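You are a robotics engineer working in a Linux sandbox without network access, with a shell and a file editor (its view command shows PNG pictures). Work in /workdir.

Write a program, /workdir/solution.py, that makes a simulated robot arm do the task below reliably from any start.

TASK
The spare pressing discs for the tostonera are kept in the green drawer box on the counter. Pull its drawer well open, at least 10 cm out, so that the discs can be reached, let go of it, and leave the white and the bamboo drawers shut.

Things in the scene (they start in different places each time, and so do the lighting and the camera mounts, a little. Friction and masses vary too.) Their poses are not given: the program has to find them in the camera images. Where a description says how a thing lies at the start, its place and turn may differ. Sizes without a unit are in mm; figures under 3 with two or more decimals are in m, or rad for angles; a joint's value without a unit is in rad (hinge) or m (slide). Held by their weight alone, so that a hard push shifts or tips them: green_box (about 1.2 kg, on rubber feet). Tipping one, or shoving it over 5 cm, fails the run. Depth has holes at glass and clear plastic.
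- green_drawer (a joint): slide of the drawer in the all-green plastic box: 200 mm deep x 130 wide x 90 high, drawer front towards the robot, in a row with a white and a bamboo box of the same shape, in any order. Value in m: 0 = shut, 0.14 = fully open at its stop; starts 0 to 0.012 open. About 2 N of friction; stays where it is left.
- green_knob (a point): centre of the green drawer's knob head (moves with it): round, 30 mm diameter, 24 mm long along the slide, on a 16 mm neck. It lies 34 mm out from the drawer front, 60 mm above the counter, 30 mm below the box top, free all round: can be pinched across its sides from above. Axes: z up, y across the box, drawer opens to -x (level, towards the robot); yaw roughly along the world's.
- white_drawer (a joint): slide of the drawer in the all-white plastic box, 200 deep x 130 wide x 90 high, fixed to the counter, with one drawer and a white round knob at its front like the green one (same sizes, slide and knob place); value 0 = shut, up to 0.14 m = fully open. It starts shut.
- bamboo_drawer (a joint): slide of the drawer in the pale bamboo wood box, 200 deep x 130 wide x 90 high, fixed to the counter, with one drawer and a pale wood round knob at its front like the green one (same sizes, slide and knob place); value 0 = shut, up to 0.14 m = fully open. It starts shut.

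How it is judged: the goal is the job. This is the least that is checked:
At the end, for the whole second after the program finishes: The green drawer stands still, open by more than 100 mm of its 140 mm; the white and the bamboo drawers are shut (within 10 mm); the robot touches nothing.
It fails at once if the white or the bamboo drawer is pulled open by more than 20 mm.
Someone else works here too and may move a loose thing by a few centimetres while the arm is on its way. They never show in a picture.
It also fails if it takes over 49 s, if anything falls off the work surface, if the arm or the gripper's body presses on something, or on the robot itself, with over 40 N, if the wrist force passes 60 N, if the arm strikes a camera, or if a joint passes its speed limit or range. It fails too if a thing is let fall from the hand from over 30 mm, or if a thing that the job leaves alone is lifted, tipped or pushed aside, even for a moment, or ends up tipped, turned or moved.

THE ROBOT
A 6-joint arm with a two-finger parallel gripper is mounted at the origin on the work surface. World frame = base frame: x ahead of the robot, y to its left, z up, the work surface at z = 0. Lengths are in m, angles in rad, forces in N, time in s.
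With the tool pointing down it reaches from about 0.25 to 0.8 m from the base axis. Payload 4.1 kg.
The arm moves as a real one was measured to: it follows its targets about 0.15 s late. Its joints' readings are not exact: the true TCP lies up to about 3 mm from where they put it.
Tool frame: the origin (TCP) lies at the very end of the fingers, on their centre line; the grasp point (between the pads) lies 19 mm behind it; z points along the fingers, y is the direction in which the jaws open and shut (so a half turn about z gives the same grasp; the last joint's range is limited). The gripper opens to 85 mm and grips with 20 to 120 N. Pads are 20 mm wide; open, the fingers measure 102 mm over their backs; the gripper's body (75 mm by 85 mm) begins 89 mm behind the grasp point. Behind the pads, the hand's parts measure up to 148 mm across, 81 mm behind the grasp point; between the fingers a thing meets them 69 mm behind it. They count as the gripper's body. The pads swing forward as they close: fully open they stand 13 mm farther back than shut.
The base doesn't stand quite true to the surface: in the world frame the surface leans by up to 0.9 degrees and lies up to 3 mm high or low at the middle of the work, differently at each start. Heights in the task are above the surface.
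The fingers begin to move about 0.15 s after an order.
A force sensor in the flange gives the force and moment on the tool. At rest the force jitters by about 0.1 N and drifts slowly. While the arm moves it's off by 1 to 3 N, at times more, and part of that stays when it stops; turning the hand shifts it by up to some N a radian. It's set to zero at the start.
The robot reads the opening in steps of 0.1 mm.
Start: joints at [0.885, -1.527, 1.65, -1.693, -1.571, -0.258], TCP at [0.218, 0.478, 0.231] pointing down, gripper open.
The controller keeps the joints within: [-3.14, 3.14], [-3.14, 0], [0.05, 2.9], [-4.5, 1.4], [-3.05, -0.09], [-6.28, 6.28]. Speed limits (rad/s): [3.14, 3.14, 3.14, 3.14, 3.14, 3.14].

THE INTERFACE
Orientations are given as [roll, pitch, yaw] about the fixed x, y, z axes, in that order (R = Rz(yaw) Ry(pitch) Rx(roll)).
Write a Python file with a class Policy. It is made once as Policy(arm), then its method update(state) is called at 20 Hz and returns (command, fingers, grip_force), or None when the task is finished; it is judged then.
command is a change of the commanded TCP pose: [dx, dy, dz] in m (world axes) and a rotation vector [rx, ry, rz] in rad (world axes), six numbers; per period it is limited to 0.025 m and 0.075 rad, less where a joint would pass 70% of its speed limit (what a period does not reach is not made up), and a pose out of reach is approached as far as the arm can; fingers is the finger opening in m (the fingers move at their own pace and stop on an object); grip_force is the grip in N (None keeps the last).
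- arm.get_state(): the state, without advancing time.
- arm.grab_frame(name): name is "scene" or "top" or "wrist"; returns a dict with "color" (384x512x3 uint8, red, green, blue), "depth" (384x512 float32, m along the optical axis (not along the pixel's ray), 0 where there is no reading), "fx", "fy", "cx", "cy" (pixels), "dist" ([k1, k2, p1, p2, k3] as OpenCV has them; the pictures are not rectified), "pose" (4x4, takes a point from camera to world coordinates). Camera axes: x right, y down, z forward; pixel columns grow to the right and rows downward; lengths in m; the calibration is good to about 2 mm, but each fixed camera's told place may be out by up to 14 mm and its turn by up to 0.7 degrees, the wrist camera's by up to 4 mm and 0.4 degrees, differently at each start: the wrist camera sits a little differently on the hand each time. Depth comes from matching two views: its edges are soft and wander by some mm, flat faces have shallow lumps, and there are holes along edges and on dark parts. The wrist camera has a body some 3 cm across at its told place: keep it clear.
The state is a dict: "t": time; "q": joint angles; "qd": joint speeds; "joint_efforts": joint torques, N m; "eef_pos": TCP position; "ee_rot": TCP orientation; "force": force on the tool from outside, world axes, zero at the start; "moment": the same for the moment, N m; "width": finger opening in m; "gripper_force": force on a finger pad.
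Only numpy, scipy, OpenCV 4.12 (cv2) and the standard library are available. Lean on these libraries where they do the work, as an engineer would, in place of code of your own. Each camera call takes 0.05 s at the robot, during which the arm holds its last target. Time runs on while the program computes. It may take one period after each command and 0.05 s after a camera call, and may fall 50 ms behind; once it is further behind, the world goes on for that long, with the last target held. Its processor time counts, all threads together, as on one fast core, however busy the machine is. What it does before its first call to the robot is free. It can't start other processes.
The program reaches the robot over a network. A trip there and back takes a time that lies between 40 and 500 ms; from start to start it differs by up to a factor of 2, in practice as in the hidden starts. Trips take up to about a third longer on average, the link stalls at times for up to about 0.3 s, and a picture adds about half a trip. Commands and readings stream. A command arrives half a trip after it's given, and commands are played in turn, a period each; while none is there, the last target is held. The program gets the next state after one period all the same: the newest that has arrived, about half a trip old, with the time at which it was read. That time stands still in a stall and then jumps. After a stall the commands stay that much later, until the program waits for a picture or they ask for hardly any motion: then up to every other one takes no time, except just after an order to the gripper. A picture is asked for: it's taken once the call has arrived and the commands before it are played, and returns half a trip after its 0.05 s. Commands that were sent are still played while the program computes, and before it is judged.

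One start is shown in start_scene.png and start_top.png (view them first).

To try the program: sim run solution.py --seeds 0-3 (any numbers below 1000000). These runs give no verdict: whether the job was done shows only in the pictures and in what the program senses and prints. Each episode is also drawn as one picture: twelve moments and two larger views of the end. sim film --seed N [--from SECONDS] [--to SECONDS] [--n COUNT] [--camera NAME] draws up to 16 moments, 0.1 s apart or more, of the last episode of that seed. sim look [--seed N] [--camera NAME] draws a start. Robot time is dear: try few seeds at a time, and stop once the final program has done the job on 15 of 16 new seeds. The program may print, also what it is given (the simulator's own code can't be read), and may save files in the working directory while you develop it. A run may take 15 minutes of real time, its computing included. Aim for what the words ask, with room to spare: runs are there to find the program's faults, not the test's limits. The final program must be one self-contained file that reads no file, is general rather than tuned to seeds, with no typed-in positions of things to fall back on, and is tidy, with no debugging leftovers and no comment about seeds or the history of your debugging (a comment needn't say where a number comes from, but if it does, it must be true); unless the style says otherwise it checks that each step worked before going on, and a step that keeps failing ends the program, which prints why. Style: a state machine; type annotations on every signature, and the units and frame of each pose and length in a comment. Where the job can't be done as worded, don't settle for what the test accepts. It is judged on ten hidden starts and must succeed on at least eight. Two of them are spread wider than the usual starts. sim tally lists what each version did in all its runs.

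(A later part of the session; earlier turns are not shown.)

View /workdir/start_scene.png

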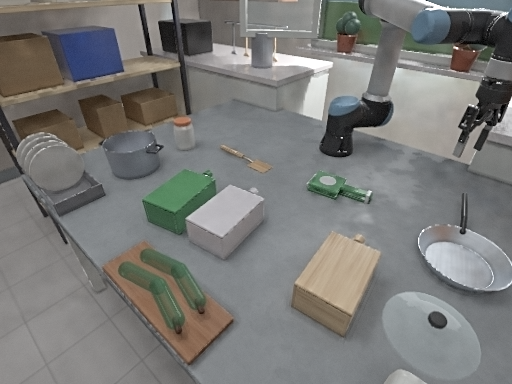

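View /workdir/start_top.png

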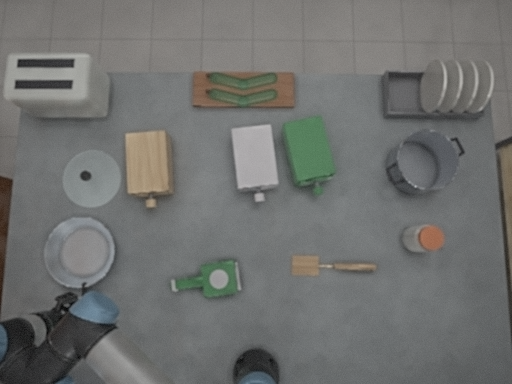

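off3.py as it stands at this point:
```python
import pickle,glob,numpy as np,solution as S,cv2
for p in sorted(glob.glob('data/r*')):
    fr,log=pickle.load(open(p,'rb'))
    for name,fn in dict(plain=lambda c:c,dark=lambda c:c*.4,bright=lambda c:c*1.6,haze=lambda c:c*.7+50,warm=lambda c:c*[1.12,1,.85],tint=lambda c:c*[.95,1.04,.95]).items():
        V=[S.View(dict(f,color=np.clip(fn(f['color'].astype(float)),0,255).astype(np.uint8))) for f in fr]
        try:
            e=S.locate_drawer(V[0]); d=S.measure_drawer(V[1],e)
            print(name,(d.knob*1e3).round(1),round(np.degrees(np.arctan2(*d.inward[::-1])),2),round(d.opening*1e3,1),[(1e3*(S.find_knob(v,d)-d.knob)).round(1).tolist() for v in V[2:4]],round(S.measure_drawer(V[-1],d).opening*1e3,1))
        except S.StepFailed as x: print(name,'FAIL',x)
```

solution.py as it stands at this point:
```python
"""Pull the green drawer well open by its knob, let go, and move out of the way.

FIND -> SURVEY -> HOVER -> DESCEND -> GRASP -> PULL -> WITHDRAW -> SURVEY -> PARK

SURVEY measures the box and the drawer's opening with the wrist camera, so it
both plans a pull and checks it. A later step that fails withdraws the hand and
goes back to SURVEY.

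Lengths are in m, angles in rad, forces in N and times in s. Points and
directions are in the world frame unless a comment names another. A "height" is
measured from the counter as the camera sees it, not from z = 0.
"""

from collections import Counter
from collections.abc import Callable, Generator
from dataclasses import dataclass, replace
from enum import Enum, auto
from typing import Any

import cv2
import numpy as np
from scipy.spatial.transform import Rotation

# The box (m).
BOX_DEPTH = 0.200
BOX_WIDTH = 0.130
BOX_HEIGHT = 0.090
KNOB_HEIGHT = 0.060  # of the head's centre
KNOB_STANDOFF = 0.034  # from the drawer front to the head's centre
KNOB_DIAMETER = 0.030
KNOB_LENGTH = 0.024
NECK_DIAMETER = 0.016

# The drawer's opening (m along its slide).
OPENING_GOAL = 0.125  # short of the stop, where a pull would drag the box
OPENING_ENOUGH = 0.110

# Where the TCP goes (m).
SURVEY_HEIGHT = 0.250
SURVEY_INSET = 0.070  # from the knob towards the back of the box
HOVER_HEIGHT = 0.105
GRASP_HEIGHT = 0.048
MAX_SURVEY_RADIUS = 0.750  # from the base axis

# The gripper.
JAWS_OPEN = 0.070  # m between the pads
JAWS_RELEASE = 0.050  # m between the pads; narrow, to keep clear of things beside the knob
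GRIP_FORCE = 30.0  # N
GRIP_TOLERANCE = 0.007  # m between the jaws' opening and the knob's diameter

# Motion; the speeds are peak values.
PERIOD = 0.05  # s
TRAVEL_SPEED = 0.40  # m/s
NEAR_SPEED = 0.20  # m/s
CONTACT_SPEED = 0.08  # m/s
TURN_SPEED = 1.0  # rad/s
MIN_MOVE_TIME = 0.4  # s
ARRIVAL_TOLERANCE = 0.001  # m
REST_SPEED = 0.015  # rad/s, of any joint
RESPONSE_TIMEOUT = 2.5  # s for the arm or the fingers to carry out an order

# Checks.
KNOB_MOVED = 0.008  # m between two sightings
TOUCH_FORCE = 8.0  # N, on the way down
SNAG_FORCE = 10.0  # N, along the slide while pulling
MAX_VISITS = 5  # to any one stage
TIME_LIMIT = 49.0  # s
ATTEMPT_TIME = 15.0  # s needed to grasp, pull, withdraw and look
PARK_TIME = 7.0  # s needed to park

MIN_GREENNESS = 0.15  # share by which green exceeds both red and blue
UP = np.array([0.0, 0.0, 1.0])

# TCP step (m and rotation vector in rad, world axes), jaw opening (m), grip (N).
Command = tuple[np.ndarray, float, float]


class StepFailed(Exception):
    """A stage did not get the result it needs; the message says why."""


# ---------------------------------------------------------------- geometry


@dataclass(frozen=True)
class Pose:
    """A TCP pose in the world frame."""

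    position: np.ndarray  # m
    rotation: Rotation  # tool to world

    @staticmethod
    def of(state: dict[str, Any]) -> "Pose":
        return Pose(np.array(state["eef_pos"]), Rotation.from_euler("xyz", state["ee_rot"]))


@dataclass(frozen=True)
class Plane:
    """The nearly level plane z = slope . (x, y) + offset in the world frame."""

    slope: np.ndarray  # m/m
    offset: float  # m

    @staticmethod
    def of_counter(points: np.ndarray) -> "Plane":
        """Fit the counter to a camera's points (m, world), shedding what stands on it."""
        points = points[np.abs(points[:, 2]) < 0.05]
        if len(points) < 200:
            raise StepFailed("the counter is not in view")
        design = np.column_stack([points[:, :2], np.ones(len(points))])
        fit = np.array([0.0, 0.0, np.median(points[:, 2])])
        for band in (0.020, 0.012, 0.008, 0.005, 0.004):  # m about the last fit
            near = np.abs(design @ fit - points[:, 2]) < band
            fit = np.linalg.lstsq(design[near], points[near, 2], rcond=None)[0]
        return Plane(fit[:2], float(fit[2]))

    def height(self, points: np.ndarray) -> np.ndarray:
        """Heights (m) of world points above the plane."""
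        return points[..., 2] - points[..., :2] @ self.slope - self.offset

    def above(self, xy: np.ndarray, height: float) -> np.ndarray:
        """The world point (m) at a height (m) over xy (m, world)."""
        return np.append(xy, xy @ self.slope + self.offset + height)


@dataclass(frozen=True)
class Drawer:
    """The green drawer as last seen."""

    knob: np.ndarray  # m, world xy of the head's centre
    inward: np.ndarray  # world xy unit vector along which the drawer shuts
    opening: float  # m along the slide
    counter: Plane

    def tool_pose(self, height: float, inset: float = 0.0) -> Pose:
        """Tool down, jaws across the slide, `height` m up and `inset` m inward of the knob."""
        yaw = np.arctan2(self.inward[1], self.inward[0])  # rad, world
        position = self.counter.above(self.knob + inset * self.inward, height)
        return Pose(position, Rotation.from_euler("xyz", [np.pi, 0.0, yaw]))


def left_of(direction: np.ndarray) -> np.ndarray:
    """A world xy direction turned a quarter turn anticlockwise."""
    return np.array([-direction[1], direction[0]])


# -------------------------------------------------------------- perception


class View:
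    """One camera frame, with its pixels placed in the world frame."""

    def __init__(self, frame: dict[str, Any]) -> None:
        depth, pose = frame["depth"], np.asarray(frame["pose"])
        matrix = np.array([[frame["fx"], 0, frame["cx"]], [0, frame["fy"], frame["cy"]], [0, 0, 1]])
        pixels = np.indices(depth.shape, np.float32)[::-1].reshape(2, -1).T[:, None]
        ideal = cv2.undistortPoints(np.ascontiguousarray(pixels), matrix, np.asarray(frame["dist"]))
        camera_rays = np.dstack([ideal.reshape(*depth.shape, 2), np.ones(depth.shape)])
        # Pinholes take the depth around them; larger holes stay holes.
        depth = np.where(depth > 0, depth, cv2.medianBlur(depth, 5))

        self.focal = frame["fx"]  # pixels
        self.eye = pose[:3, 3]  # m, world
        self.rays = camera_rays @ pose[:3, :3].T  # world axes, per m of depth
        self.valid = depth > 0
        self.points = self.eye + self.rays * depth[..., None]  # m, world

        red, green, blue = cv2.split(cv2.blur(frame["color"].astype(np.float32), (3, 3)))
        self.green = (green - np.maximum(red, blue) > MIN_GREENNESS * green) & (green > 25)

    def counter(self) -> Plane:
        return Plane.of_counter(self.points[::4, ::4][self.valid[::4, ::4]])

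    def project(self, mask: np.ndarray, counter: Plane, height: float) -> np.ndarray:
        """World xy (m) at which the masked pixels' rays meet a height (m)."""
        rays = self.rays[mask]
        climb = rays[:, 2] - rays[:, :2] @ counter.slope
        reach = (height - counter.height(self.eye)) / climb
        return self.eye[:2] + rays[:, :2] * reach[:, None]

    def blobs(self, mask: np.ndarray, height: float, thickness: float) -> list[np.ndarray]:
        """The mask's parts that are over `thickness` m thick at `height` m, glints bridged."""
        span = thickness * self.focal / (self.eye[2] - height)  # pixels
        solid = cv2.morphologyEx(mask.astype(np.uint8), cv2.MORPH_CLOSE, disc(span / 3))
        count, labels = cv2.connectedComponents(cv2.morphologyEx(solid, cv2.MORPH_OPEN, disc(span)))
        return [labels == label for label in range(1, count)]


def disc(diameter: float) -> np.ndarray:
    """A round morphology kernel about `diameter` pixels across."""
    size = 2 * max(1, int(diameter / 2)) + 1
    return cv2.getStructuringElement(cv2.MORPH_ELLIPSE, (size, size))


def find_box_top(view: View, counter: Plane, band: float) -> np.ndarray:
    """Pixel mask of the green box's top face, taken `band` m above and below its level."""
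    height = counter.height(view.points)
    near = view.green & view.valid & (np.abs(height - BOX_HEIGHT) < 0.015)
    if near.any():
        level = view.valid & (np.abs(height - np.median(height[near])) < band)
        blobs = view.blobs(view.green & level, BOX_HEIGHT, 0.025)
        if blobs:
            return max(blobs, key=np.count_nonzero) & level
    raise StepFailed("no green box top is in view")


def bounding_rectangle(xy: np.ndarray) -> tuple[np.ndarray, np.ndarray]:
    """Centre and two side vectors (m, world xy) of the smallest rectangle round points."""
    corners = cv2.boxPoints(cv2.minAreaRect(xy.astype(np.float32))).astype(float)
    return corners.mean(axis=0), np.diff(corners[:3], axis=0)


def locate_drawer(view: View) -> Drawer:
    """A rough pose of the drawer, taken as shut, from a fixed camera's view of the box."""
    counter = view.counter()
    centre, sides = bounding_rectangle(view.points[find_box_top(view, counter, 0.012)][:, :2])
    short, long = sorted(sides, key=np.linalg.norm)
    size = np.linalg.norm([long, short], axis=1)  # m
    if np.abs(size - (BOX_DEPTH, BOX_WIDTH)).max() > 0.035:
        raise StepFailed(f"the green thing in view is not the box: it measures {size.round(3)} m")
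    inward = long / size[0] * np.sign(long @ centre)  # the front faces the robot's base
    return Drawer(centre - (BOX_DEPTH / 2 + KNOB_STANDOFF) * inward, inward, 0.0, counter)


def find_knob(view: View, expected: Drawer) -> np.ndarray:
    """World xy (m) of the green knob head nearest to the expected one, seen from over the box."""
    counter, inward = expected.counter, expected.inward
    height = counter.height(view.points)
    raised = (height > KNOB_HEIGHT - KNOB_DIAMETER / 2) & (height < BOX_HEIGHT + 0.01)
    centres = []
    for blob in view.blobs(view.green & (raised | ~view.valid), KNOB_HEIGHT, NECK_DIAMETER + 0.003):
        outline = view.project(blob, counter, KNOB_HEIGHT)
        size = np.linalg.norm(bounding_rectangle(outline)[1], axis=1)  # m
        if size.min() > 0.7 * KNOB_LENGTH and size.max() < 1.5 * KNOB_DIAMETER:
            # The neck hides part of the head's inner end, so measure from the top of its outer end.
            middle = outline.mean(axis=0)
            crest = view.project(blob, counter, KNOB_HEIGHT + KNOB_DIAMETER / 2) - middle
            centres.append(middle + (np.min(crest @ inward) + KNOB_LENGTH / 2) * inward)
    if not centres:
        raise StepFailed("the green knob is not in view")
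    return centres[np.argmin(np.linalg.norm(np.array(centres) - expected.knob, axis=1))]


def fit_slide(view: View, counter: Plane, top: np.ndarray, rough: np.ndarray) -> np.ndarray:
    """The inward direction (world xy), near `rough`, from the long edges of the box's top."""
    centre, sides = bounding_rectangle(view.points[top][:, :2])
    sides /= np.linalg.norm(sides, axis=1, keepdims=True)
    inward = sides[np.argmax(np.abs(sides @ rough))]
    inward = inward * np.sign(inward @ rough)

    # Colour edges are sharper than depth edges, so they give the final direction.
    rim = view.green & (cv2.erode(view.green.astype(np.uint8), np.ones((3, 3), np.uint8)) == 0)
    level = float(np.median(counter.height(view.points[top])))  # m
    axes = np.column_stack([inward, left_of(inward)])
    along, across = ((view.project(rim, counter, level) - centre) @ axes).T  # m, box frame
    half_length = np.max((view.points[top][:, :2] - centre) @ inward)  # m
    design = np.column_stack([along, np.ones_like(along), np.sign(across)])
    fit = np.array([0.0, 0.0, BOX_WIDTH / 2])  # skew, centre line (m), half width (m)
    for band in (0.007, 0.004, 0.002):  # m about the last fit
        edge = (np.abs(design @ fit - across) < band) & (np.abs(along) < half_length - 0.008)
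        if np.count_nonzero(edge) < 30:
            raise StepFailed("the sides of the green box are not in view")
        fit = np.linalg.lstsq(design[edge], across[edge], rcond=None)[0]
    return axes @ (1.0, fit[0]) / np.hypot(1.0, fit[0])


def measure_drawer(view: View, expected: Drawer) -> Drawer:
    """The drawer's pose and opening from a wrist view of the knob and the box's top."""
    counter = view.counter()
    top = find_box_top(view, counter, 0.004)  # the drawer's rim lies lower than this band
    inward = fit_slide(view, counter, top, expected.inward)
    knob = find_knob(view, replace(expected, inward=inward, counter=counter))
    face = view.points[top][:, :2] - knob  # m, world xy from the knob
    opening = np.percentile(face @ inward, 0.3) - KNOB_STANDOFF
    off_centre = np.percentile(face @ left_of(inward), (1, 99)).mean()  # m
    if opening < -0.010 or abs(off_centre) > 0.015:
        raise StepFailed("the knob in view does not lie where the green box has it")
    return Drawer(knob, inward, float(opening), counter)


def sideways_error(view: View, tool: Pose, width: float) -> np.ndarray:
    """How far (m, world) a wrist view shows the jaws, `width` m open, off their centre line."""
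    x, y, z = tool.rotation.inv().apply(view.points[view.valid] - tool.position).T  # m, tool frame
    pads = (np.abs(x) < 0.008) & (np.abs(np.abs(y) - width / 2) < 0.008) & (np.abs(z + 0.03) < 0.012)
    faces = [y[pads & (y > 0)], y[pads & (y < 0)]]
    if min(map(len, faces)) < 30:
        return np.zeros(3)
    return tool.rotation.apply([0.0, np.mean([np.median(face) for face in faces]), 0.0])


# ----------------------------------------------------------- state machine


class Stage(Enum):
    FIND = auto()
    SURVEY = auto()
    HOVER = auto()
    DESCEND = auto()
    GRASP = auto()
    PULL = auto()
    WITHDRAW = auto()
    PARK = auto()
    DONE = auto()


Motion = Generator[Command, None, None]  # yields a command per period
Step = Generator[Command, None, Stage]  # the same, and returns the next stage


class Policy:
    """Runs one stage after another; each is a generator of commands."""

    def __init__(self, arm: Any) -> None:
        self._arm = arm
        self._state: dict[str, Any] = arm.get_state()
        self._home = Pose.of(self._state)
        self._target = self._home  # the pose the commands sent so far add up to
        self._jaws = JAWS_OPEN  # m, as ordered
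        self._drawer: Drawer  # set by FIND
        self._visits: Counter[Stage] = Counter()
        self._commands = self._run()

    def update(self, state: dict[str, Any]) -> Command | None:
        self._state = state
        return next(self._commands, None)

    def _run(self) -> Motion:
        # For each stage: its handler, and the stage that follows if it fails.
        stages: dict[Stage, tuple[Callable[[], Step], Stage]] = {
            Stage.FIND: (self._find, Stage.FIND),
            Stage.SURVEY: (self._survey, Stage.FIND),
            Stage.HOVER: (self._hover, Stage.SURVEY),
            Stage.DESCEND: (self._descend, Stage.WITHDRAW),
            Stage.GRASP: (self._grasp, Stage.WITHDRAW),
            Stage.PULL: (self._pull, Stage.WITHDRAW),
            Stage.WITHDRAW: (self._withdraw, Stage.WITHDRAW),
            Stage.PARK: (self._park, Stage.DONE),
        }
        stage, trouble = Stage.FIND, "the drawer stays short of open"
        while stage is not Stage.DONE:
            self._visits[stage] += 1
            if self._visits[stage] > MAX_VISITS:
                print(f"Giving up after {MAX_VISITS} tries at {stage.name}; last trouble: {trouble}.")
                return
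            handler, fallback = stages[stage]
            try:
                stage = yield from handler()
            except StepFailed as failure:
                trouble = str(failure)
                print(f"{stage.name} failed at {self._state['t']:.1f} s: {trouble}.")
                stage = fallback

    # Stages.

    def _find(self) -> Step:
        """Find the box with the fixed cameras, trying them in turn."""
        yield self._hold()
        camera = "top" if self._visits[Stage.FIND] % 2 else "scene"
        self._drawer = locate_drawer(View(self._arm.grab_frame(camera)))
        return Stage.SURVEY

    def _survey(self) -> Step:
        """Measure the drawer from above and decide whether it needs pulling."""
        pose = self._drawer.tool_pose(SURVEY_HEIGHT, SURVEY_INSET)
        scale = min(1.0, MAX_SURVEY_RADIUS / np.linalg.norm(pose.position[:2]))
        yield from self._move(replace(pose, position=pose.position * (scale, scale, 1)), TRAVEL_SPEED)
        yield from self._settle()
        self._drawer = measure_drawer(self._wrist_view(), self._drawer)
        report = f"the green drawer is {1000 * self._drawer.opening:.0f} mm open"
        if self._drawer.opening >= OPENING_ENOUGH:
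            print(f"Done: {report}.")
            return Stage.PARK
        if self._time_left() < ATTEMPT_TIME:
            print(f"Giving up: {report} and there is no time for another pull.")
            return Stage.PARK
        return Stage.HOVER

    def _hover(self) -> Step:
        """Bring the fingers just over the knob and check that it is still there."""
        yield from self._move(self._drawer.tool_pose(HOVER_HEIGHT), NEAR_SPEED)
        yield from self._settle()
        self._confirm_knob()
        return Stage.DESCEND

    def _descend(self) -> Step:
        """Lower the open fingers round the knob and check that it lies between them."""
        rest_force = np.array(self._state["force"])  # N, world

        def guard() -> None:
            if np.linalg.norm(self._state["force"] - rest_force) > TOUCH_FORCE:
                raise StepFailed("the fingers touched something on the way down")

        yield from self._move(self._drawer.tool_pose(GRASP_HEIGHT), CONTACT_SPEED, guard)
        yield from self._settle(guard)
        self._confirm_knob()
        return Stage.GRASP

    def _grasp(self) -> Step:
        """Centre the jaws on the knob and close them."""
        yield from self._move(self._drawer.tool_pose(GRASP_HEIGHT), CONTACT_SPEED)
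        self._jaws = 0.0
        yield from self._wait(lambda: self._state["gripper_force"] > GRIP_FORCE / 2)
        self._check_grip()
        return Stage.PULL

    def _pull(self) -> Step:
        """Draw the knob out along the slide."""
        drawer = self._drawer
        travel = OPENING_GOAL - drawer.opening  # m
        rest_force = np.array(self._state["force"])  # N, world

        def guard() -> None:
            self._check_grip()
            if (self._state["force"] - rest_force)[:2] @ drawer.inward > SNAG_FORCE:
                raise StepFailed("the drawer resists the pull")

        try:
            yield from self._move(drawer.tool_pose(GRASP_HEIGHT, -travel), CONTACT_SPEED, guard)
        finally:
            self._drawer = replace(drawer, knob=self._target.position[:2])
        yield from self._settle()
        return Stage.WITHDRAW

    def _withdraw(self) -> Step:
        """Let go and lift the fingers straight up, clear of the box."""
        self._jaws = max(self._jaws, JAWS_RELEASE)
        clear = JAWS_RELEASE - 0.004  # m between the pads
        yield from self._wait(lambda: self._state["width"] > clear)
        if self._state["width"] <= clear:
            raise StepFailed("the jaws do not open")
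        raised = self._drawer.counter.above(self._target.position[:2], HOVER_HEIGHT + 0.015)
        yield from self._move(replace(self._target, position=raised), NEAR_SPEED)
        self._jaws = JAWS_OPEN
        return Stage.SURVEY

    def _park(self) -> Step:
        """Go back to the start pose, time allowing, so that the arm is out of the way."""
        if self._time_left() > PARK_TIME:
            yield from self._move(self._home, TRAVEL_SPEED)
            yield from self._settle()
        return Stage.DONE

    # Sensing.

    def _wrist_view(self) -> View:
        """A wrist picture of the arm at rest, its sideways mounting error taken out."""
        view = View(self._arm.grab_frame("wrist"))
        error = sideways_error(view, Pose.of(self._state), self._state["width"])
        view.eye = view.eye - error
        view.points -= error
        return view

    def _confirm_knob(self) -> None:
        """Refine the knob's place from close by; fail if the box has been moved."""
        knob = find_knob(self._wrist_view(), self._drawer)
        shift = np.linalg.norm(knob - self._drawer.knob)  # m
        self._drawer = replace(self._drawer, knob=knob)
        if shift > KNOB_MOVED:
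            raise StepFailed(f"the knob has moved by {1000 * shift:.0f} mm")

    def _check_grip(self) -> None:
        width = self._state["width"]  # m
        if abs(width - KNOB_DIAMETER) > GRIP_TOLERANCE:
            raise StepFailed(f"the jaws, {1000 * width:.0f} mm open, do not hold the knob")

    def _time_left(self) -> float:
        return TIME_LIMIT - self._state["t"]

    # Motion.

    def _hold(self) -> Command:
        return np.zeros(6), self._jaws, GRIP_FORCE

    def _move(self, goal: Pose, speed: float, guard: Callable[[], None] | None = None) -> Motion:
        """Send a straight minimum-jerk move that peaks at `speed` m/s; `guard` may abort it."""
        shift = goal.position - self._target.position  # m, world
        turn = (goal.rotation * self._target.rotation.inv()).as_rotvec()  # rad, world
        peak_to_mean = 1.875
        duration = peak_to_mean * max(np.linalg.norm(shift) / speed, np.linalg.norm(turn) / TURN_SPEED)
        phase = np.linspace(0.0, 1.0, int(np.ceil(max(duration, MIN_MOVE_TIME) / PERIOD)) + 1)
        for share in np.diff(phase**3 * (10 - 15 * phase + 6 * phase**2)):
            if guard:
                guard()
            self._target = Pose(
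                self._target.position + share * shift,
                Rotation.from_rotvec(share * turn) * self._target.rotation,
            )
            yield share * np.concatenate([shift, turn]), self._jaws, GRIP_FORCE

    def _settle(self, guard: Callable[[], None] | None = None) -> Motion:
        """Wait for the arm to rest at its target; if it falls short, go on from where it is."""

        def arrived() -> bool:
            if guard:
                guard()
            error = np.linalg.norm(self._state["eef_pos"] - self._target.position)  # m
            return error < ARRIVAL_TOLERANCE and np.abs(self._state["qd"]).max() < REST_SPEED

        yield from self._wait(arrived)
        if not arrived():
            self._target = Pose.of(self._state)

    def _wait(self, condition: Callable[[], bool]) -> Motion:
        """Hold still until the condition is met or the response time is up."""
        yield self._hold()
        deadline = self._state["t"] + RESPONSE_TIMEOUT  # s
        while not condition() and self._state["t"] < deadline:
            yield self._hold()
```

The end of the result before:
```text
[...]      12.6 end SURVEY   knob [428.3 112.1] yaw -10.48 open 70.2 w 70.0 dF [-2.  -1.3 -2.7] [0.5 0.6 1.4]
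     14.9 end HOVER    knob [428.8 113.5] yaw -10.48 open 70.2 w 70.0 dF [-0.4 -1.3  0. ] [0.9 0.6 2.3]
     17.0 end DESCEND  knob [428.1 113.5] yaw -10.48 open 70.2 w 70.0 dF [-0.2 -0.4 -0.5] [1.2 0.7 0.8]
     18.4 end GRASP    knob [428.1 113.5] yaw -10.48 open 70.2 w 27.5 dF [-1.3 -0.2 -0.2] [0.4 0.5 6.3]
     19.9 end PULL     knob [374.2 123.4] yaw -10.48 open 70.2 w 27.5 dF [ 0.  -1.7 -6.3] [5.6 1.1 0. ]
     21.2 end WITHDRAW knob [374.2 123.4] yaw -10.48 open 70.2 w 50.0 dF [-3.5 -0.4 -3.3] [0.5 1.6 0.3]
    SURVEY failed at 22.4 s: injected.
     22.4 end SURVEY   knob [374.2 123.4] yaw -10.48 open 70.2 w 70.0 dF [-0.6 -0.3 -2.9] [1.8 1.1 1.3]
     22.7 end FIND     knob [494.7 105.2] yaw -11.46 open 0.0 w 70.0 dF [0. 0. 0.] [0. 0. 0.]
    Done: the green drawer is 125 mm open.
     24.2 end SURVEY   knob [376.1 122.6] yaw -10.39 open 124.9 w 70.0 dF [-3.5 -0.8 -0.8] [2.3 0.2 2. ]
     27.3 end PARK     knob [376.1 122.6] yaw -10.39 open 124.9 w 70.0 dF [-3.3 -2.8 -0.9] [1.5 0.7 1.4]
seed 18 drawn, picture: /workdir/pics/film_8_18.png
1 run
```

```bash
cd /workdir; python3 - <<'E'
s=open('solution.py').read()
a=s.index("    def _find(self)"); b=s.index("    def _survey")
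s=s[:a]+'''    def _find(self) -> Step:
        """Find the box with a fixed camera, the arm out of its view in the start pose."""
        if self._time_left() < ATTEMPT_TIME:
            print("Giving up: there is no time to look for the green box again.")
            return Stage.DONE
        yield from self._move(self._home, TRAVEL_SPEED)
        yield from self._settle()
        try:
            self._drawer = locate_drawer(View(self._arm.grab_frame("top")))
        except StepFailed:
            self._drawer = locate_drawer(View(self._arm.grab_frame("scene")))
        return Stage.SURVEY

'''+s[b:]
s=s.replace("""both plans a pull and checks it. A later step that fails withdraws the hand and
goes back to SURVEY.""","""both plans a pull and checks it. If it fails, FIND starts afresh; if a later
step fails, the hand withdraws and goes back to SURVEY.""")
open('solution.py','w').write(s)
E
tail -6 fa.py > t.txt; cat solution.py wrap.txt t.txt > fa.py; sim run fa.py --seeds 19
```

```text
seed 19: ran (33.98 s)
  peaks (forces smoothed over 0.04 s; joint_speed as a share of its limit): {'wrist_N': 6.35, 'joint_speed': 0.3}
  printed:
      0.3 end FIND     knob [517.3 331.4] yaw -26.35 open 0.0 w 84.0 dF [-0.2 -0.2 -0. ] [0.1 0.2 0.2]
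    SURVEY failed at 4.5 s: injected.
      4.5 end SURVEY   knob [517.3 331.4] yaw -26.35 open 0.0 w 70.0 dF [-1.3 -1.4 -1.2] [3.9 0.9 0.8]
      8.3 end FIND     knob [516.4 332.1] yaw -26.07 open 0.0 w 70.0 dF [-1.2 -1.2 -1. ] [1.6 1.2 2.1]
     12.2 end SURVEY   knob [523.  285.6] yaw -25.92 open 8.8 w 70.0 dF [-2.4 -1.4 -0.5] [1.  0.8 1.8]
    HOVER failed at 14.6 s: the knob has moved by 42 mm.
     14.6 end HOVER    knob [502.2 321.8] yaw -25.92 open 8.8 w 70.0 dF [-0.2 -1.1 -1.6] [1.2 0.6 1.5]
     16.4 end SURVEY   knob [503.1 320.9] yaw -25.89 open 9.2 w 70.0 dF [-1.3 -0.8 -2.3] [0.6 1.7 0.9]
     18.9 end HOVER    knob [501.7 321.3] yaw -25.89 open 9.2 w 70.0 dF [-0.4 -0.7 -0.7] [1.2 0.9 1.4]
     21.1 end DESCEND  knob [501.8 321.7] yaw -25.89 open 9.2 w 70.0 dF [-0.5 -0.4 -0.5] [0.9 0.7 1.1]
     22.8 end GRASP    knob [501.8 321.7] yaw -25.89 open 9.2 w 27.6 dF [-2.3 -3.7 -0.6] [0.1 0.4 6. ]
     25.9 end PULL     knob [397.6 372.3] yaw -25.89 open 9.2 w 27.6 dF [ 0.  -0.7 -2.3] [4.9 2.2 0.2]
     27.2 end WITHDRAW knob [397.6 372.3] yaw -25.89 open 9.2 w 50.0 dF [-2.1 -0.2 -4.6] [0.3 0.7 0.1]
    Done: the green drawer is 124 mm open.
     28.5 end SURVEY   knob [399.9 370.4] yaw -26.16 open 123.8 w 70.0 dF [-1.4 -1.  -0.8] [1.3 0.7 1.6]
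     32.4 end PARK     knob [399.9 370.4] yaw -26.16 open 123.8 w 70.0 dF [-1.4 -0.7 -0.8] [1.  2.2 1.5]
seed 19 drawn, picture: /workdir/pics/film_9_19.png
1 run
```

View /workdir/pics/film_9_19.png

```bash
cd /workdir; cat solution.py; awk 'length>100{print FILENAME": "FNR": "length}' solution.py
```

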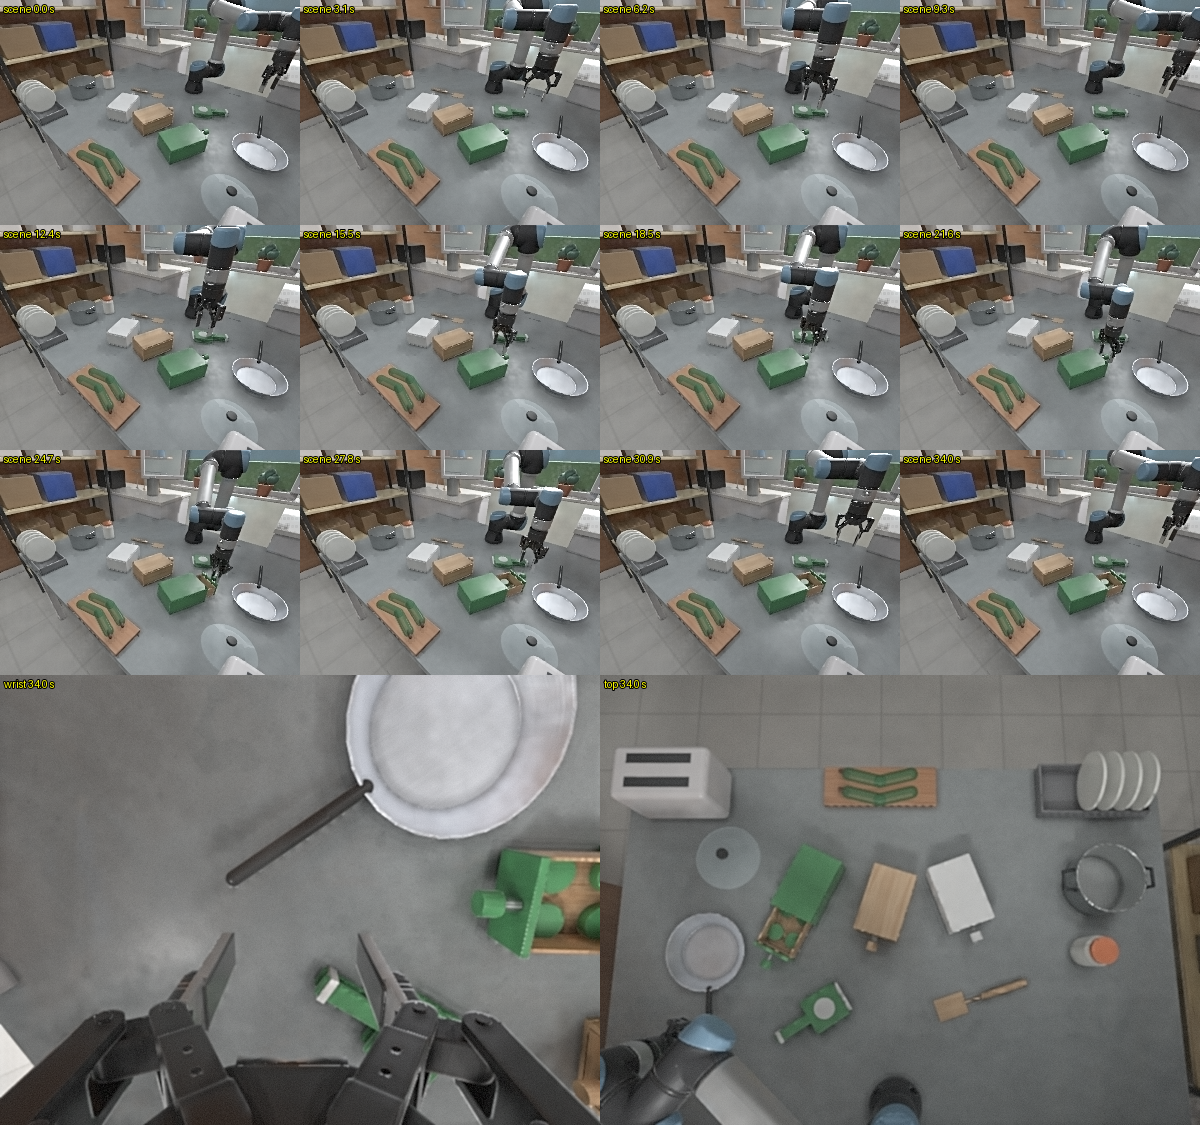

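```text
"""Pull the green drawer well open by its knob, let go, and move out of the way.

FIND -> SURVEY -> HOVER -> DESCEND -> GRASP -> PULL -> WITHDRAW -> SURVEY -> PARK

SURVEY measures the box and the drawer's opening with the wrist camera, so it
both plans a pull and checks it. If it fails, FIND starts afresh; if a later
step fails, the hand withdraws and goes back to SURVEY.

Lengths are in m, angles in rad, forces in N and times in s. Points and
directions are in the world frame unless a comment names another. A "height" is
measured from the counter as the camera sees it, not from z = 0.
"""

from collections import Counter
from collections.abc import Callable, Generator
from dataclasses import dataclass, replace
from enum import Enum, auto
from typing import Any

import cv2
import numpy as np
from scipy.spatial.transform import Rotation

# The box (m).
BOX_DEPTH = 0.200
BOX_WIDTH = 0.130
BOX_HEIGHT = 0.090
KNOB_HEIGHT = 0.060  # of the head's centre
KNOB_STANDOFF = 0.034  # from the drawer front to the head's centre
KNOB_DIAMETER = 0.030
KNOB_LENGTH = 0.024
NECK_DIAMETER = 0.016

# The drawer's opening (m along its slide).
OPENING_GOAL = 0.125  # short of the stop, where a pull would drag the box
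OPENING_ENOUGH = 0.110

# Where the TCP goes (m).
SURVEY_HEIGHT = 0.250
SURVEY_INSET = 0.070  # from the knob towards the back of the box
HOVER_HEIGHT = 0.105
GRASP_HEIGHT = 0.048
MAX_SURVEY_RADIUS = 0.750  # from the base axis

# The gripper.
JAWS_OPEN = 0.070  # m between the pads
JAWS_RELEASE = 0.050  # m between the pads; narrow, to keep clear of things beside the knob
GRIP_FORCE = 30.0  # N
GRIP_TOLERANCE = 0.007  # m between the jaws' opening and the knob's diameter

# Motion; the speeds are peak values.
PERIOD = 0.05  # s
TRAVEL_SPEED = 0.40  # m/s
NEAR_SPEED = 0.20  # m/s
CONTACT_SPEED = 0.08  # m/s
TURN_SPEED = 1.0  # rad/s
MIN_MOVE_TIME = 0.4  # s
ARRIVAL_TOLERANCE = 0.001  # m
REST_SPEED = 0.015  # rad/s, of any joint
RESPONSE_TIMEOUT = 2.5  # s for the arm or the fingers to carry out an order

# Checks.
KNOB_MOVED = 0.008  # m between two sightings
TOUCH_FORCE = 8.0  # N, on the way down
SNAG_FORCE = 10.0  # N, along the slide while pulling
MAX_VISITS = 5  # to any one stage
TIME_LIMIT = 49.0  # s
ATTEMPT_TIME = 15.0  # s needed to grasp, pull, withdraw and look
PARK_TIME = 7.0  # s needed to park

MIN_GREENNESS = 0.15  # share by which green exceeds both red and blue
UP = np.array([0.0, 0.0, 1.0])

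# TCP step (m and rotation vector in rad, world axes), jaw opening (m), grip (N).
Command = tuple[np.ndarray, float, float]


class StepFailed(Exception):
    """A stage did not get the result it needs; the message says why."""


# ---------------------------------------------------------------- geometry


@dataclass(frozen=True)
class Pose:
    """A TCP pose in the world frame."""

    position: np.ndarray  # m
    rotation: Rotation  # tool to world

    @staticmethod
    def of(state: dict[str, Any]) -> "Pose":
        return Pose(np.array(state["eef_pos"]), Rotation.from_euler("xyz", state["ee_rot"]))


@dataclass(frozen=True)
class Plane:
    """The nearly level plane z = slope . (x, y) + offset in the world frame."""

    slope: np.ndarray  # m/m
    offset: float  # m

    @staticmethod
    def of_counter(points: np.ndarray) -> "Plane":
        """Fit the counter to a camera's points (m, world), shedding what stands on it."""
        points = points[np.abs(points[:, 2]) < 0.05]
        if len(points) < 200:
            raise StepFailed("the counter is not in view")
        design = np.column_stack([points[:, :2], np.ones(len(points))])
        fit = np.array([0.0, 0.0, np.median(points[:, 2])])
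        for band in (0.020, 0.012, 0.008, 0.005, 0.004):  # m about the last fit
            near = np.abs(design @ fit - points[:, 2]) < band
            fit = np.linalg.lstsq(design[near], points[near, 2], rcond=None)[0]
        return Plane(fit[:2], float(fit[2]))

    def height(self, points: np.ndarray) -> np.ndarray:
        """Heights (m) of world points above the plane."""
        return points[..., 2] - points[..., :2] @ self.slope - self.offset

    def above(self, xy: np.ndarray, height: float) -> np.ndarray:
        """The world point (m) at a height (m) over xy (m, world)."""
        return np.append(xy, xy @ self.slope + self.offset + height)


@dataclass(frozen=True)
class Drawer:
    """The green drawer as last seen."""

    knob: np.ndarray  # m, world xy of the head's centre
    inward: np.ndarray  # world xy unit vector along which the drawer shuts
    opening: float  # m along the slide
    counter: Plane

    def tool_pose(self, height: float, inset: float = 0.0) -> Pose:
        """Tool down, jaws across the slide, `height` m up and `inset` m inward of the knob."""
        yaw = np.arctan2(self.inward[1], self.inward[0])  # rad, world
        position = self.counter.above(self.knob + inset * self.inward, height)
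        return Pose(position, Rotation.from_euler("xyz", [np.pi, 0.0, yaw]))


def left_of(direction: np.ndarray) -> np.ndarray:
    """A world xy direction turned a quarter turn anticlockwise."""
    return np.array([-direction[1], direction[0]])


# -------------------------------------------------------------- perception


class View:
    """One camera frame, with its pixels placed in the world frame."""

    def __init__(self, frame: dict[str, Any]) -> None:
        depth, pose = frame["depth"], np.asarray(frame["pose"])
        matrix = np.array([[frame["fx"], 0, frame["cx"]], [0, frame["fy"], frame["cy"]], [0, 0, 1]])
        pixels = np.indices(depth.shape, np.float32)[::-1].reshape(2, -1).T[:, None]
        ideal = cv2.undistortPoints(np.ascontiguousarray(pixels), matrix, np.asarray(frame["dist"]))
        camera_rays = np.dstack([ideal.reshape(*depth.shape, 2), np.ones(depth.shape)])
        # Pinholes take the depth around them; larger holes stay holes.
        depth = np.where(depth > 0, depth, cv2.medianBlur(depth, 5))

        self.focal = frame["fx"]  # pixels
        self.eye = pose[:3, 3]  # m, world
        self.rays = camera_rays @ pose[:3, :3].T  # world axes, per m of depth
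        self.valid = depth > 0
        self.points = self.eye + self.rays * depth[..., None]  # m, world

        red, green, blue = cv2.split(cv2.blur(frame["color"].astype(np.float32), (3, 3)))
        self.green = (green - np.maximum(red, blue) > MIN_GREENNESS * green) & (green > 25)

    def counter(self) -> Plane:
        return Plane.of_counter(self.points[::4, ::4][self.valid[::4, ::4]])

    def project(self, mask: np.ndarray, counter: Plane, height: float) -> np.ndarray:
        """World xy (m) at which the masked pixels' rays meet a height (m)."""
        rays = self.rays[mask]
        climb = rays[:, 2] - rays[:, :2] @ counter.slope
        reach = (height - counter.height(self.eye)) / climb
        return self.eye[:2] + rays[:, :2] * reach[:, None]

    def blobs(self, mask: np.ndarray, height: float, thickness: float) -> list[np.ndarray]:
        """The mask's parts that are over `thickness` m thick at `height` m, glints bridged."""
        span = thickness * self.focal / (self.eye[2] - height)  # pixels
        solid = cv2.morphologyEx(mask.astype(np.uint8), cv2.MORPH_CLOSE, disc(span / 3))
        count, labels = cv2.connectedComponents(cv2.morphologyEx(solid, cv2.MORPH_OPEN, disc(span)))
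        return [labels == label for label in range(1, count)]


def disc(diameter: float) -> np.ndarray:
    """A round morphology kernel about `diameter` pixels across."""
    size = 2 * max(1, int(diameter / 2)) + 1
    return cv2.getStructuringElement(cv2.MORPH_ELLIPSE, (size, size))


def find_box_top(view: View, counter: Plane, band: float) -> np.ndarray:
    """Pixel mask of the green box's top face, taken `band` m above and below its level."""
    height = counter.height(view.points)
    near = view.green & view.valid & (np.abs(height - BOX_HEIGHT) < 0.015)
    if near.any():
        level = view.valid & (np.abs(height - np.median(height[near])) < band)
        blobs = view.blobs(view.green & level, BOX_HEIGHT, 0.025)
        if blobs:
            return max(blobs, key=np.count_nonzero) & level
    raise StepFailed("no green box top is in view")


def bounding_rectangle(xy: np.ndarray) -> tuple[np.ndarray, np.ndarray]:
    """Centre and two side vectors (m, world xy) of the smallest rectangle round points."""
    corners = cv2.boxPoints(cv2.minAreaRect(xy.astype(np.float32))).astype(float)
    return corners.mean(axis=0), np.diff(corners[:3], axis=0)


def locate_drawer(view: View) -> Drawer:
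    """A rough pose of the drawer, taken as shut, from a fixed camera's view of the box."""
    counter = view.counter()
    centre, sides = bounding_rectangle(view.points[find_box_top(view, counter, 0.012)][:, :2])
    short, long = sorted(sides, key=np.linalg.norm)
    size = np.linalg.norm([long, short], axis=1)  # m
    if np.abs(size - (BOX_DEPTH, BOX_WIDTH)).max() > 0.035:
        raise StepFailed(f"the green thing in view is not the box: it measures {size.round(3)} m")
    inward = long / size[0] * np.sign(long @ centre)  # the front faces the robot's base
    return Drawer(centre - (BOX_DEPTH / 2 + KNOB_STANDOFF) * inward, inward, 0.0, counter)


def find_knob(view: View, expected: Drawer) -> np.ndarray:
    """World xy (m) of the green knob head nearest to the expected one, seen from over the box."""
    counter, inward = expected.counter, expected.inward
    height = counter.height(view.points)
    raised = (height > KNOB_HEIGHT - KNOB_DIAMETER / 2) & (height < BOX_HEIGHT + 0.01)
    centres = []
    for blob in view.blobs(view.green & (raised | ~view.valid), KNOB_HEIGHT, NECK_DIAMETER + 0.003):
        outline = view.project(blob, counter, KNOB_HEIGHT)
        size = np.linalg.norm(bounding_rectangle(outline)[1], axis=1)  # m
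        if size.min() > 0.7 * KNOB_LENGTH and size.max() < 1.5 * KNOB_DIAMETER:
            # The neck hides part of the head's inner end, so measure from the top of its outer end.
            middle = outline.mean(axis=0)
            crest = view.project(blob, counter, KNOB_HEIGHT + KNOB_DIAMETER / 2) - middle
            centres.append(middle + (np.min(crest @ inward) + KNOB_LENGTH / 2) * inward)
    if not centres:
        raise StepFailed("the green knob is not in view")
    return centres[np.argmin(np.linalg.norm(np.array(centres) - expected.knob, axis=1))]


def fit_slide(view: View, counter: Plane, top: np.ndarray, rough: np.ndarray) -> np.ndarray:
    """The inward direction (world xy), near `rough`, from the long edges of the box's top."""
    centre, sides = bounding_rectangle(view.points[top][:, :2])
    sides /= np.linalg.norm(sides, axis=1, keepdims=True)
    inward = sides[np.argmax(np.abs(sides @ rough))]
    inward = inward * np.sign(inward @ rough)

    # Colour edges are sharper than depth edges, so they give the final direction.
    rim = view.green & (cv2.erode(view.green.astype(np.uint8), np.ones((3, 3), np.uint8)) == 0)
    level = float(np.median(counter.height(view.points[top])))  # m
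    axes = np.column_stack([inward, left_of(inward)])
    along, across = ((view.project(rim, counter, level) - centre) @ axes).T  # m, box frame
    half_length = np.max((view.points[top][:, :2] - centre) @ inward)  # m
    design = np.column_stack([along, np.ones_like(along), np.sign(across)])
    fit = np.array([0.0, 0.0, BOX_WIDTH / 2])  # skew, centre line (m), half width (m)
    for band in (0.007, 0.004, 0.002):  # m about the last fit
        edge = (np.abs(design @ fit - across) < band) & (np.abs(along) < half_length - 0.008)
        if np.count_nonzero(edge) < 30:
            raise StepFailed("the sides of the green box are not in view")
        fit = np.linalg.lstsq(design[edge], across[edge], rcond=None)[0]
    return axes @ (1.0, fit[0]) / np.hypot(1.0, fit[0])


def measure_drawer(view: View, expected: Drawer) -> Drawer:
    """The drawer's pose and opening from a wrist view of the knob and the box's top."""
    counter = view.counter()
    top = find_box_top(view, counter, 0.004)  # the drawer's rim lies lower than this band
    inward = fit_slide(view, counter, top, expected.inward)
    knob = find_knob(view, replace(expected, inward=inward, counter=counter))
    face = view.points[top][:, :2] - knob  # m, world xy from the knob
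    opening = np.percentile(face @ inward, 0.3) - KNOB_STANDOFF
    off_centre = np.percentile(face @ left_of(inward), (1, 99)).mean()  # m
    if opening < -0.010 or abs(off_centre) > 0.015:
        raise StepFailed("the knob in view does not lie where the green box has it")
    return Drawer(knob, inward, float(opening), counter)


def sideways_error(view: View, tool: Pose, width: float) -> np.ndarray:
    """How far (m, world) a wrist view shows the jaws, `width` m open, off their centre line."""
    x, y, z = tool.rotation.inv().apply(view.points[view.valid] - tool.position).T  # m, tool frame
    pads = (np.abs(x) < 0.008) & (np.abs(np.abs(y) - width / 2) < 0.008) & (np.abs(z + 0.03) < 0.012)
    faces = [y[pads & (y > 0)], y[pads & (y < 0)]]
    if min(map(len, faces)) < 30:
        return np.zeros(3)
    return tool.rotation.apply([0.0, np.mean([np.median(face) for face in faces]), 0.0])


# ----------------------------------------------------------- state machine


class Stage(Enum):
    FIND = auto()
    SURVEY = auto()
    HOVER = auto()
    DESCEND = auto()
    GRASP = auto()
    PULL = auto()
    WITHDRAW = auto()
    PARK = auto()
    DONE = auto()


Motion = Generator[Command, None, None]  # yields a command per period
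Step = Generator[Command, None, Stage]  # the same, and returns the next stage


class Policy:
    """Runs one stage after another; each is a generator of commands."""

    def __init__(self, arm: Any) -> None:
        self._arm = arm
        self._state: dict[str, Any] = arm.get_state()
        self._home = Pose.of(self._state)
        self._target = self._home  # the pose the commands sent so far add up to
        self._jaws = JAWS_OPEN  # m, as ordered
        self._drawer: Drawer  # set by FIND
        self._visits: Counter[Stage] = Counter()
        self._commands = self._run()

    def update(self, state: dict[str, Any]) -> Command | None:
        self._state = state
        return next(self._commands, None)

    def _run(self) -> Motion:
        # For each stage: its handler, and the stage that follows if it fails.
        stages: dict[Stage, tuple[Callable[[], Step], Stage]] = {
            Stage.FIND: (self._find, Stage.FIND),
            Stage.SURVEY: (self._survey, Stage.FIND),
            Stage.HOVER: (self._hover, Stage.SURVEY),
            Stage.DESCEND: (self._descend, Stage.WITHDRAW),
            Stage.GRASP: (self._grasp, Stage.WITHDRAW),
            Stage.PULL: (self._pull, Stage.WITHDRAW),
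            Stage.WITHDRAW: (self._withdraw, Stage.WITHDRAW),
            Stage.PARK: (self._park, Stage.DONE),
        }
        stage, trouble = Stage.FIND, "the drawer stays short of open"
        while stage is not Stage.DONE:
            self._visits[stage] += 1
            if self._visits[stage] > MAX_VISITS:
                print(f"Giving up after {MAX_VISITS} tries at {stage.name}; last trouble: {trouble}.")
                return
            handler, fallback = stages[stage]
            try:
                stage = yield from handler()
            except StepFailed as failure:
                trouble = str(failure)
                print(f"{stage.name} failed at {self._state['t']:.1f} s: {trouble}.")
                stage = fallback

    # Stages.

    def _find(self) -> Step:
        """Find the box with a fixed camera, the arm out of its view in the start pose."""
        if self._time_left() < ATTEMPT_TIME:
            print("Giving up: there is no time to look for the green box again.")
            return Stage.DONE
        yield from self._move(self._home, TRAVEL_SPEED)
        yield from self._settle()
        try:
            self._drawer = locate_drawer(View(self._arm.grab_frame("top")))
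        except StepFailed:
            self._drawer = locate_drawer(View(self._arm.grab_frame("scene")))
        return Stage.SURVEY

    def _survey(self) -> Step:
        """Measure the drawer from above and decide whether it needs pulling."""
        pose = self._drawer.tool_pose(SURVEY_HEIGHT, SURVEY_INSET)
        scale = min(1.0, MAX_SURVEY_RADIUS / np.linalg.norm(pose.position[:2]))
        yield from self._move(replace(pose, position=pose.position * (scale, scale, 1)), TRAVEL_SPEED)
        yield from self._settle()
        self._drawer = measure_drawer(self._wrist_view(), self._drawer)
        report = f"the green drawer is {1000 * self._drawer.opening:.0f} mm open"
        if self._drawer.opening >= OPENING_ENOUGH:
            print(f"Done: {report}.")
            return Stage.PARK
        if self._time_left() < ATTEMPT_TIME:
            print(f"Giving up: {report} and there is no time for another pull.")
            return Stage.PARK
        return Stage.HOVER

    def _hover(self) -> Step:
        """Bring the fingers just over the knob and check that it is still there."""
        yield from self._move(self._drawer.tool_pose(HOVER_HEIGHT), NEAR_SPEED)
        yield from self._settle()
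        self._confirm_knob()
        return Stage.DESCEND

    def _descend(self) -> Step:
        """Lower the open fingers round the knob and check that it lies between them."""
        rest_force = np.array(self._state["force"])  # N, world

        def guard() -> None:
            if np.linalg.norm(self._state["force"] - rest_force) > TOUCH_FORCE:
                raise StepFailed("the fingers touched something on the way down")

        yield from self._move(self._drawer.tool_pose(GRASP_HEIGHT), CONTACT_SPEED, guard)
        yield from self._settle(guard)
        self._confirm_knob()
        return Stage.GRASP

    def _grasp(self) -> Step:
        """Centre the jaws on the knob and close them."""
        yield from self._move(self._drawer.tool_pose(GRASP_HEIGHT), CONTACT_SPEED)
        self._jaws = 0.0
        yield from self._wait(lambda: self._state["gripper_force"] > GRIP_FORCE / 2)
        self._check_grip()
        return Stage.PULL

    def _pull(self) -> Step:
        """Draw the knob out along the slide."""
        drawer = self._drawer
        travel = OPENING_GOAL - drawer.opening  # m
        rest_force = np.array(self._state["force"])  # N, world

        def guard() -> None:
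            self._check_grip()
            if (self._state["force"] - rest_force)[:2] @ drawer.inward > SNAG_FORCE:
                raise StepFailed("the drawer resists the pull")

        try:
            yield from self._move(drawer.tool_pose(GRASP_HEIGHT, -travel), CONTACT_SPEED, guard)
        finally:
            self._drawer = replace(drawer, knob=self._target.position[:2])
        yield from self._settle()
        return Stage.WITHDRAW

    def _withdraw(self) -> Step:
        """Let go and lift the fingers straight up, clear of the box."""
        self._jaws = max(self._jaws, JAWS_RELEASE)
        clear = JAWS_RELEASE - 0.004  # m between the pads
        yield from self._wait(lambda: self._state["width"] > clear)
        if self._state["width"] <= clear:
            raise StepFailed("the jaws do not open")
        raised = self._drawer.counter.above(self._target.position[:2], HOVER_HEIGHT + 0.015)
        yield from self._move(replace(self._target, position=raised), NEAR_SPEED)
        self._jaws = JAWS_OPEN
        return Stage.SURVEY

    def _park(self) -> Step:
        """Go back to the start pose, time allowing, so that the arm is out of the way."""
        if self._time_left() > PARK_TIME:
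            yield from self._move(self._home, TRAVEL_SPEED)
            yield from self._settle()
        return Stage.DONE

    # Sensing.

    def _wrist_view(self) -> View:
        """A wrist picture of the arm at rest, its sideways mounting error taken out."""
        view = View(self._arm.grab_frame("wrist"))
        error = sideways_error(view, Pose.of(self._state), self._state["width"])
        view.eye = view.eye - error
        view.points -= error
        return view

    def _confirm_knob(self) -> None:
        """Refine the knob's place from close by; fail if the box has been moved."""
        knob = find_knob(self._wrist_view(), self._drawer)
        shift = np.linalg.norm(knob - self._drawer.knob)  # m
        self._drawer = replace(self._drawer, knob=knob)
        if shift > KNOB_MOVED:
            raise StepFailed(f"the knob has moved by {1000 * shift:.0f} mm")

    def _check_grip(self) -> None:
        width = self._state["width"]  # m
        if abs(width - KNOB_DIAMETER) > GRIP_TOLERANCE:
            raise StepFailed(f"the jaws, {1000 * width:.0f} mm open, do not hold the knob")

    def _time_left(self) -> float:
        return TIME_LIMIT - self._state["t"]

    # Motion.

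    def _hold(self) -> Command:
        return np.zeros(6), self._jaws, GRIP_FORCE

    def _move(self, goal: Pose, speed: float, guard: Callable[[], None] | None = None) -> Motion:
        """Send a straight minimum-jerk move that peaks at `speed` m/s; `guard` may abort it."""
        shift = goal.position - self._target.position  # m, world
        turn = (goal.rotation * self._target.rotation.inv()).as_rotvec()  # rad, world
        peak_to_mean = 1.875
        duration = peak_to_mean * max(np.linalg.norm(shift) / speed, np.linalg.norm(turn) / TURN_SPEED)
        phase = np.linspace(0.0, 1.0, int(np.ceil(max(duration, MIN_MOVE_TIME) / PERIOD)) + 1)
        for share in np.diff(phase**3 * (10 - 15 * phase + 6 * phase**2)):
            if guard:
                guard()
            self._target = Pose(
                self._target.position + share * shift,
                Rotation.from_rotvec(share * turn) * self._target.rotation,
            )
            yield share * np.concatenate([shift, turn]), self._jaws, GRIP_FORCE

    def _settle(self, guard: Callable[[], None] | None = None) -> Motion:
        """Wait for the arm to rest at its target; if it falls short, go on from where it is."""

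        def arrived() -> bool:
            if guard:
                guard()
            error = np.linalg.norm(self._state["eef_pos"] - self._target.position)  # m
            return error < ARRIVAL_TOLERANCE and np.abs(self._state["qd"]).max() < REST_SPEED

        yield from self._wait(arrived)
        if not arrived():
            self._target = Pose.of(self._state)

    def _wait(self, condition: Callable[[], bool]) -> Motion:
        """Hold still until the condition is met or the response time is up."""
        yield self._hold()
        deadline = self._state["t"] + RESPONSE_TIMEOUT  # s
        while not condition() and self._state["t"] < deadline:
            yield self._hold()
solution.py: 284: 101
solution.py: 343: 102
solution.py: 372: 102
solution.py: 485: 103
```

```bash
cd /workdir; python3 - <<'E'
s=open('solution.py').read()
def rep(a,b):
    global s
    assert s.count(a)==1,a
    s=s.replace(a,b)
rep("UP = np.array([0.0, 0.0, 1.0])\n","")
rep("""    pads = (np.abs(x) < 0.008) & (np.abs(np.abs(y) - width / 2) < 0.008) & (np.abs(z + 0.03) < 0.012)
""","""    pads = (np.abs(x) < 0.008) & (np.abs(z + 0.030) < 0.012)
    pads &= np.abs(np.abs(y) - width / 2) < 0.008
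""")
rep("""print(f"Giving up after {MAX_VISITS} tries at {stage.name}; last trouble: {trouble}.")""","""print(f"Giving up after {MAX_VISITS} tries at {stage.name}: {trouble}.")""")
rep("""        yield from self._move(replace(pose, position=pose.position * (scale, scale, 1)), TRAVEL_SPEED)
""","""        reachable = replace(pose, position=pose.position * (scale, scale, 1.0))
        yield from self._move(reachable, TRAVEL_SPEED)
""")
rep("""        peak_to_mean = 1.875
        duration = peak_to_mean * max(np.linalg.norm(shift) / speed, np.linalg.norm(turn) / TURN_SPEED)
        phase = np.linspace(0.0, 1.0, int(np.ceil(max(duration, MIN_MOVE_TIME) / PERIOD)) + 1)
""","""        at_peak_speed = max(np.linalg.norm(shift) / speed, np.linalg.norm(turn) / TURN_SPEED)  # s
        duration = max(PEAK_TO_MEAN_SPEED * at_peak_speed, MIN_MOVE_TIME)  # s
        phase = np.linspace(0.0, 1.0, int(np.ceil(duration / PERIOD)) + 1)
""")
rep("MIN_MOVE_TIME = 0.4  # s\n","PEAK_TO_MEAN_SPEED = 1.875  # of a minimum-jerk move\nMIN_MOVE_TIME = 0.4  # s\n")
rep("- KNOB_STANDOFF\n","- KNOB_STANDOFF  # m\n")
rep("""    knob = find_knob(view, replace(expected, inward=inward, counter=counter))
""","""    knob = find_knob(view, replace(expected, inward=inward, counter=counter))  # m, world xy
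""")
rep("""HOVER_HEIGHT + 0.015)
""","""LIFT_HEIGHT)  # m, world
""")
rep("GRASP_HEIGHT = 0.048\n","GRASP_HEIGHT = 0.048\nLIFT_HEIGHT = 0.120  # after letting go\n")
rep("# Where the TCP goes (m).","# Where the TCP goes (m; heights are above the counter).")
rep("self._home = Pose.of(self._state)\n","self._home = Pose.of(self._state)  # the start pose, world\n")
open('solution.py','w').write(s)
E
awk 'length>100{print FILENAME": "FNR": "length}' solution.py; python3 off3.py | grep plain; sim run solution.py --seeds 100-103
```

```text
plain [429.9 -72. ] 3.99 7.2 [[-0.9, 1.1], [-0.7, 1.5]] 119.3
plain [542.  289.4] 0.54 10.2 [[0.0, 0.7], [-0.2, 0.4]] 119.8
plain [ 475.4 -184.4] -31.76 2.5 [[0.7, -0.8], [0.5, -0.5]] 118.3
plain FAIL the green knob is not in view
plain [486.3 101.2] -10.36 11.1 [[0.4, 1.1], [-0.2, 1.6]] 124.9
plain [503.7 322.9] -25.93 9.2 [[7.8, 7.4], [0.3, -0.1]] 123.8
seed 100: ran (22.76 s)
  peaks (forces smoothed over 0.04 s; joint_speed as a share of its limit): {'wrist_N': 5.34, 'joint_speed': 0.32}
  printed:
    Done: the green drawer is 126 mm open.
seed 101: ran (24.77 s)
  peaks (forces smoothed over 0.04 s; joint_speed as a share of its limit): {'wrist_N': 5.09, 'joint_speed': 0.35}
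  printed:
    Done: the green drawer is 123 mm open.
seed 102: ran (20.7 s)
  peaks (forces smoothed over 0.04 s; joint_speed as a share of its limit): {'wrist_N': 5.05, 'joint_speed': 0.33}
  printed:
    Done: the green drawer is 125 mm open.
seed 103: ran (22.81 s)
  peaks (forces smoothed over 0.04 s; joint_speed as a share of its limit): {'wrist_N': 5.37, 'joint_speed': 0.3}
  printed:
    Done: the green drawer is 125 mm open.
seed 100 drawn, picture: /workdir/pics/film_13_100.png
seed 101 drawn, picture: /workdir/pics/film_13_101.png
seed 102 drawn, picture: /workdir/pics/film_13_102.png
seed 103 drawn, picture: /workdir/pics/film_13_103.png
4 run
```

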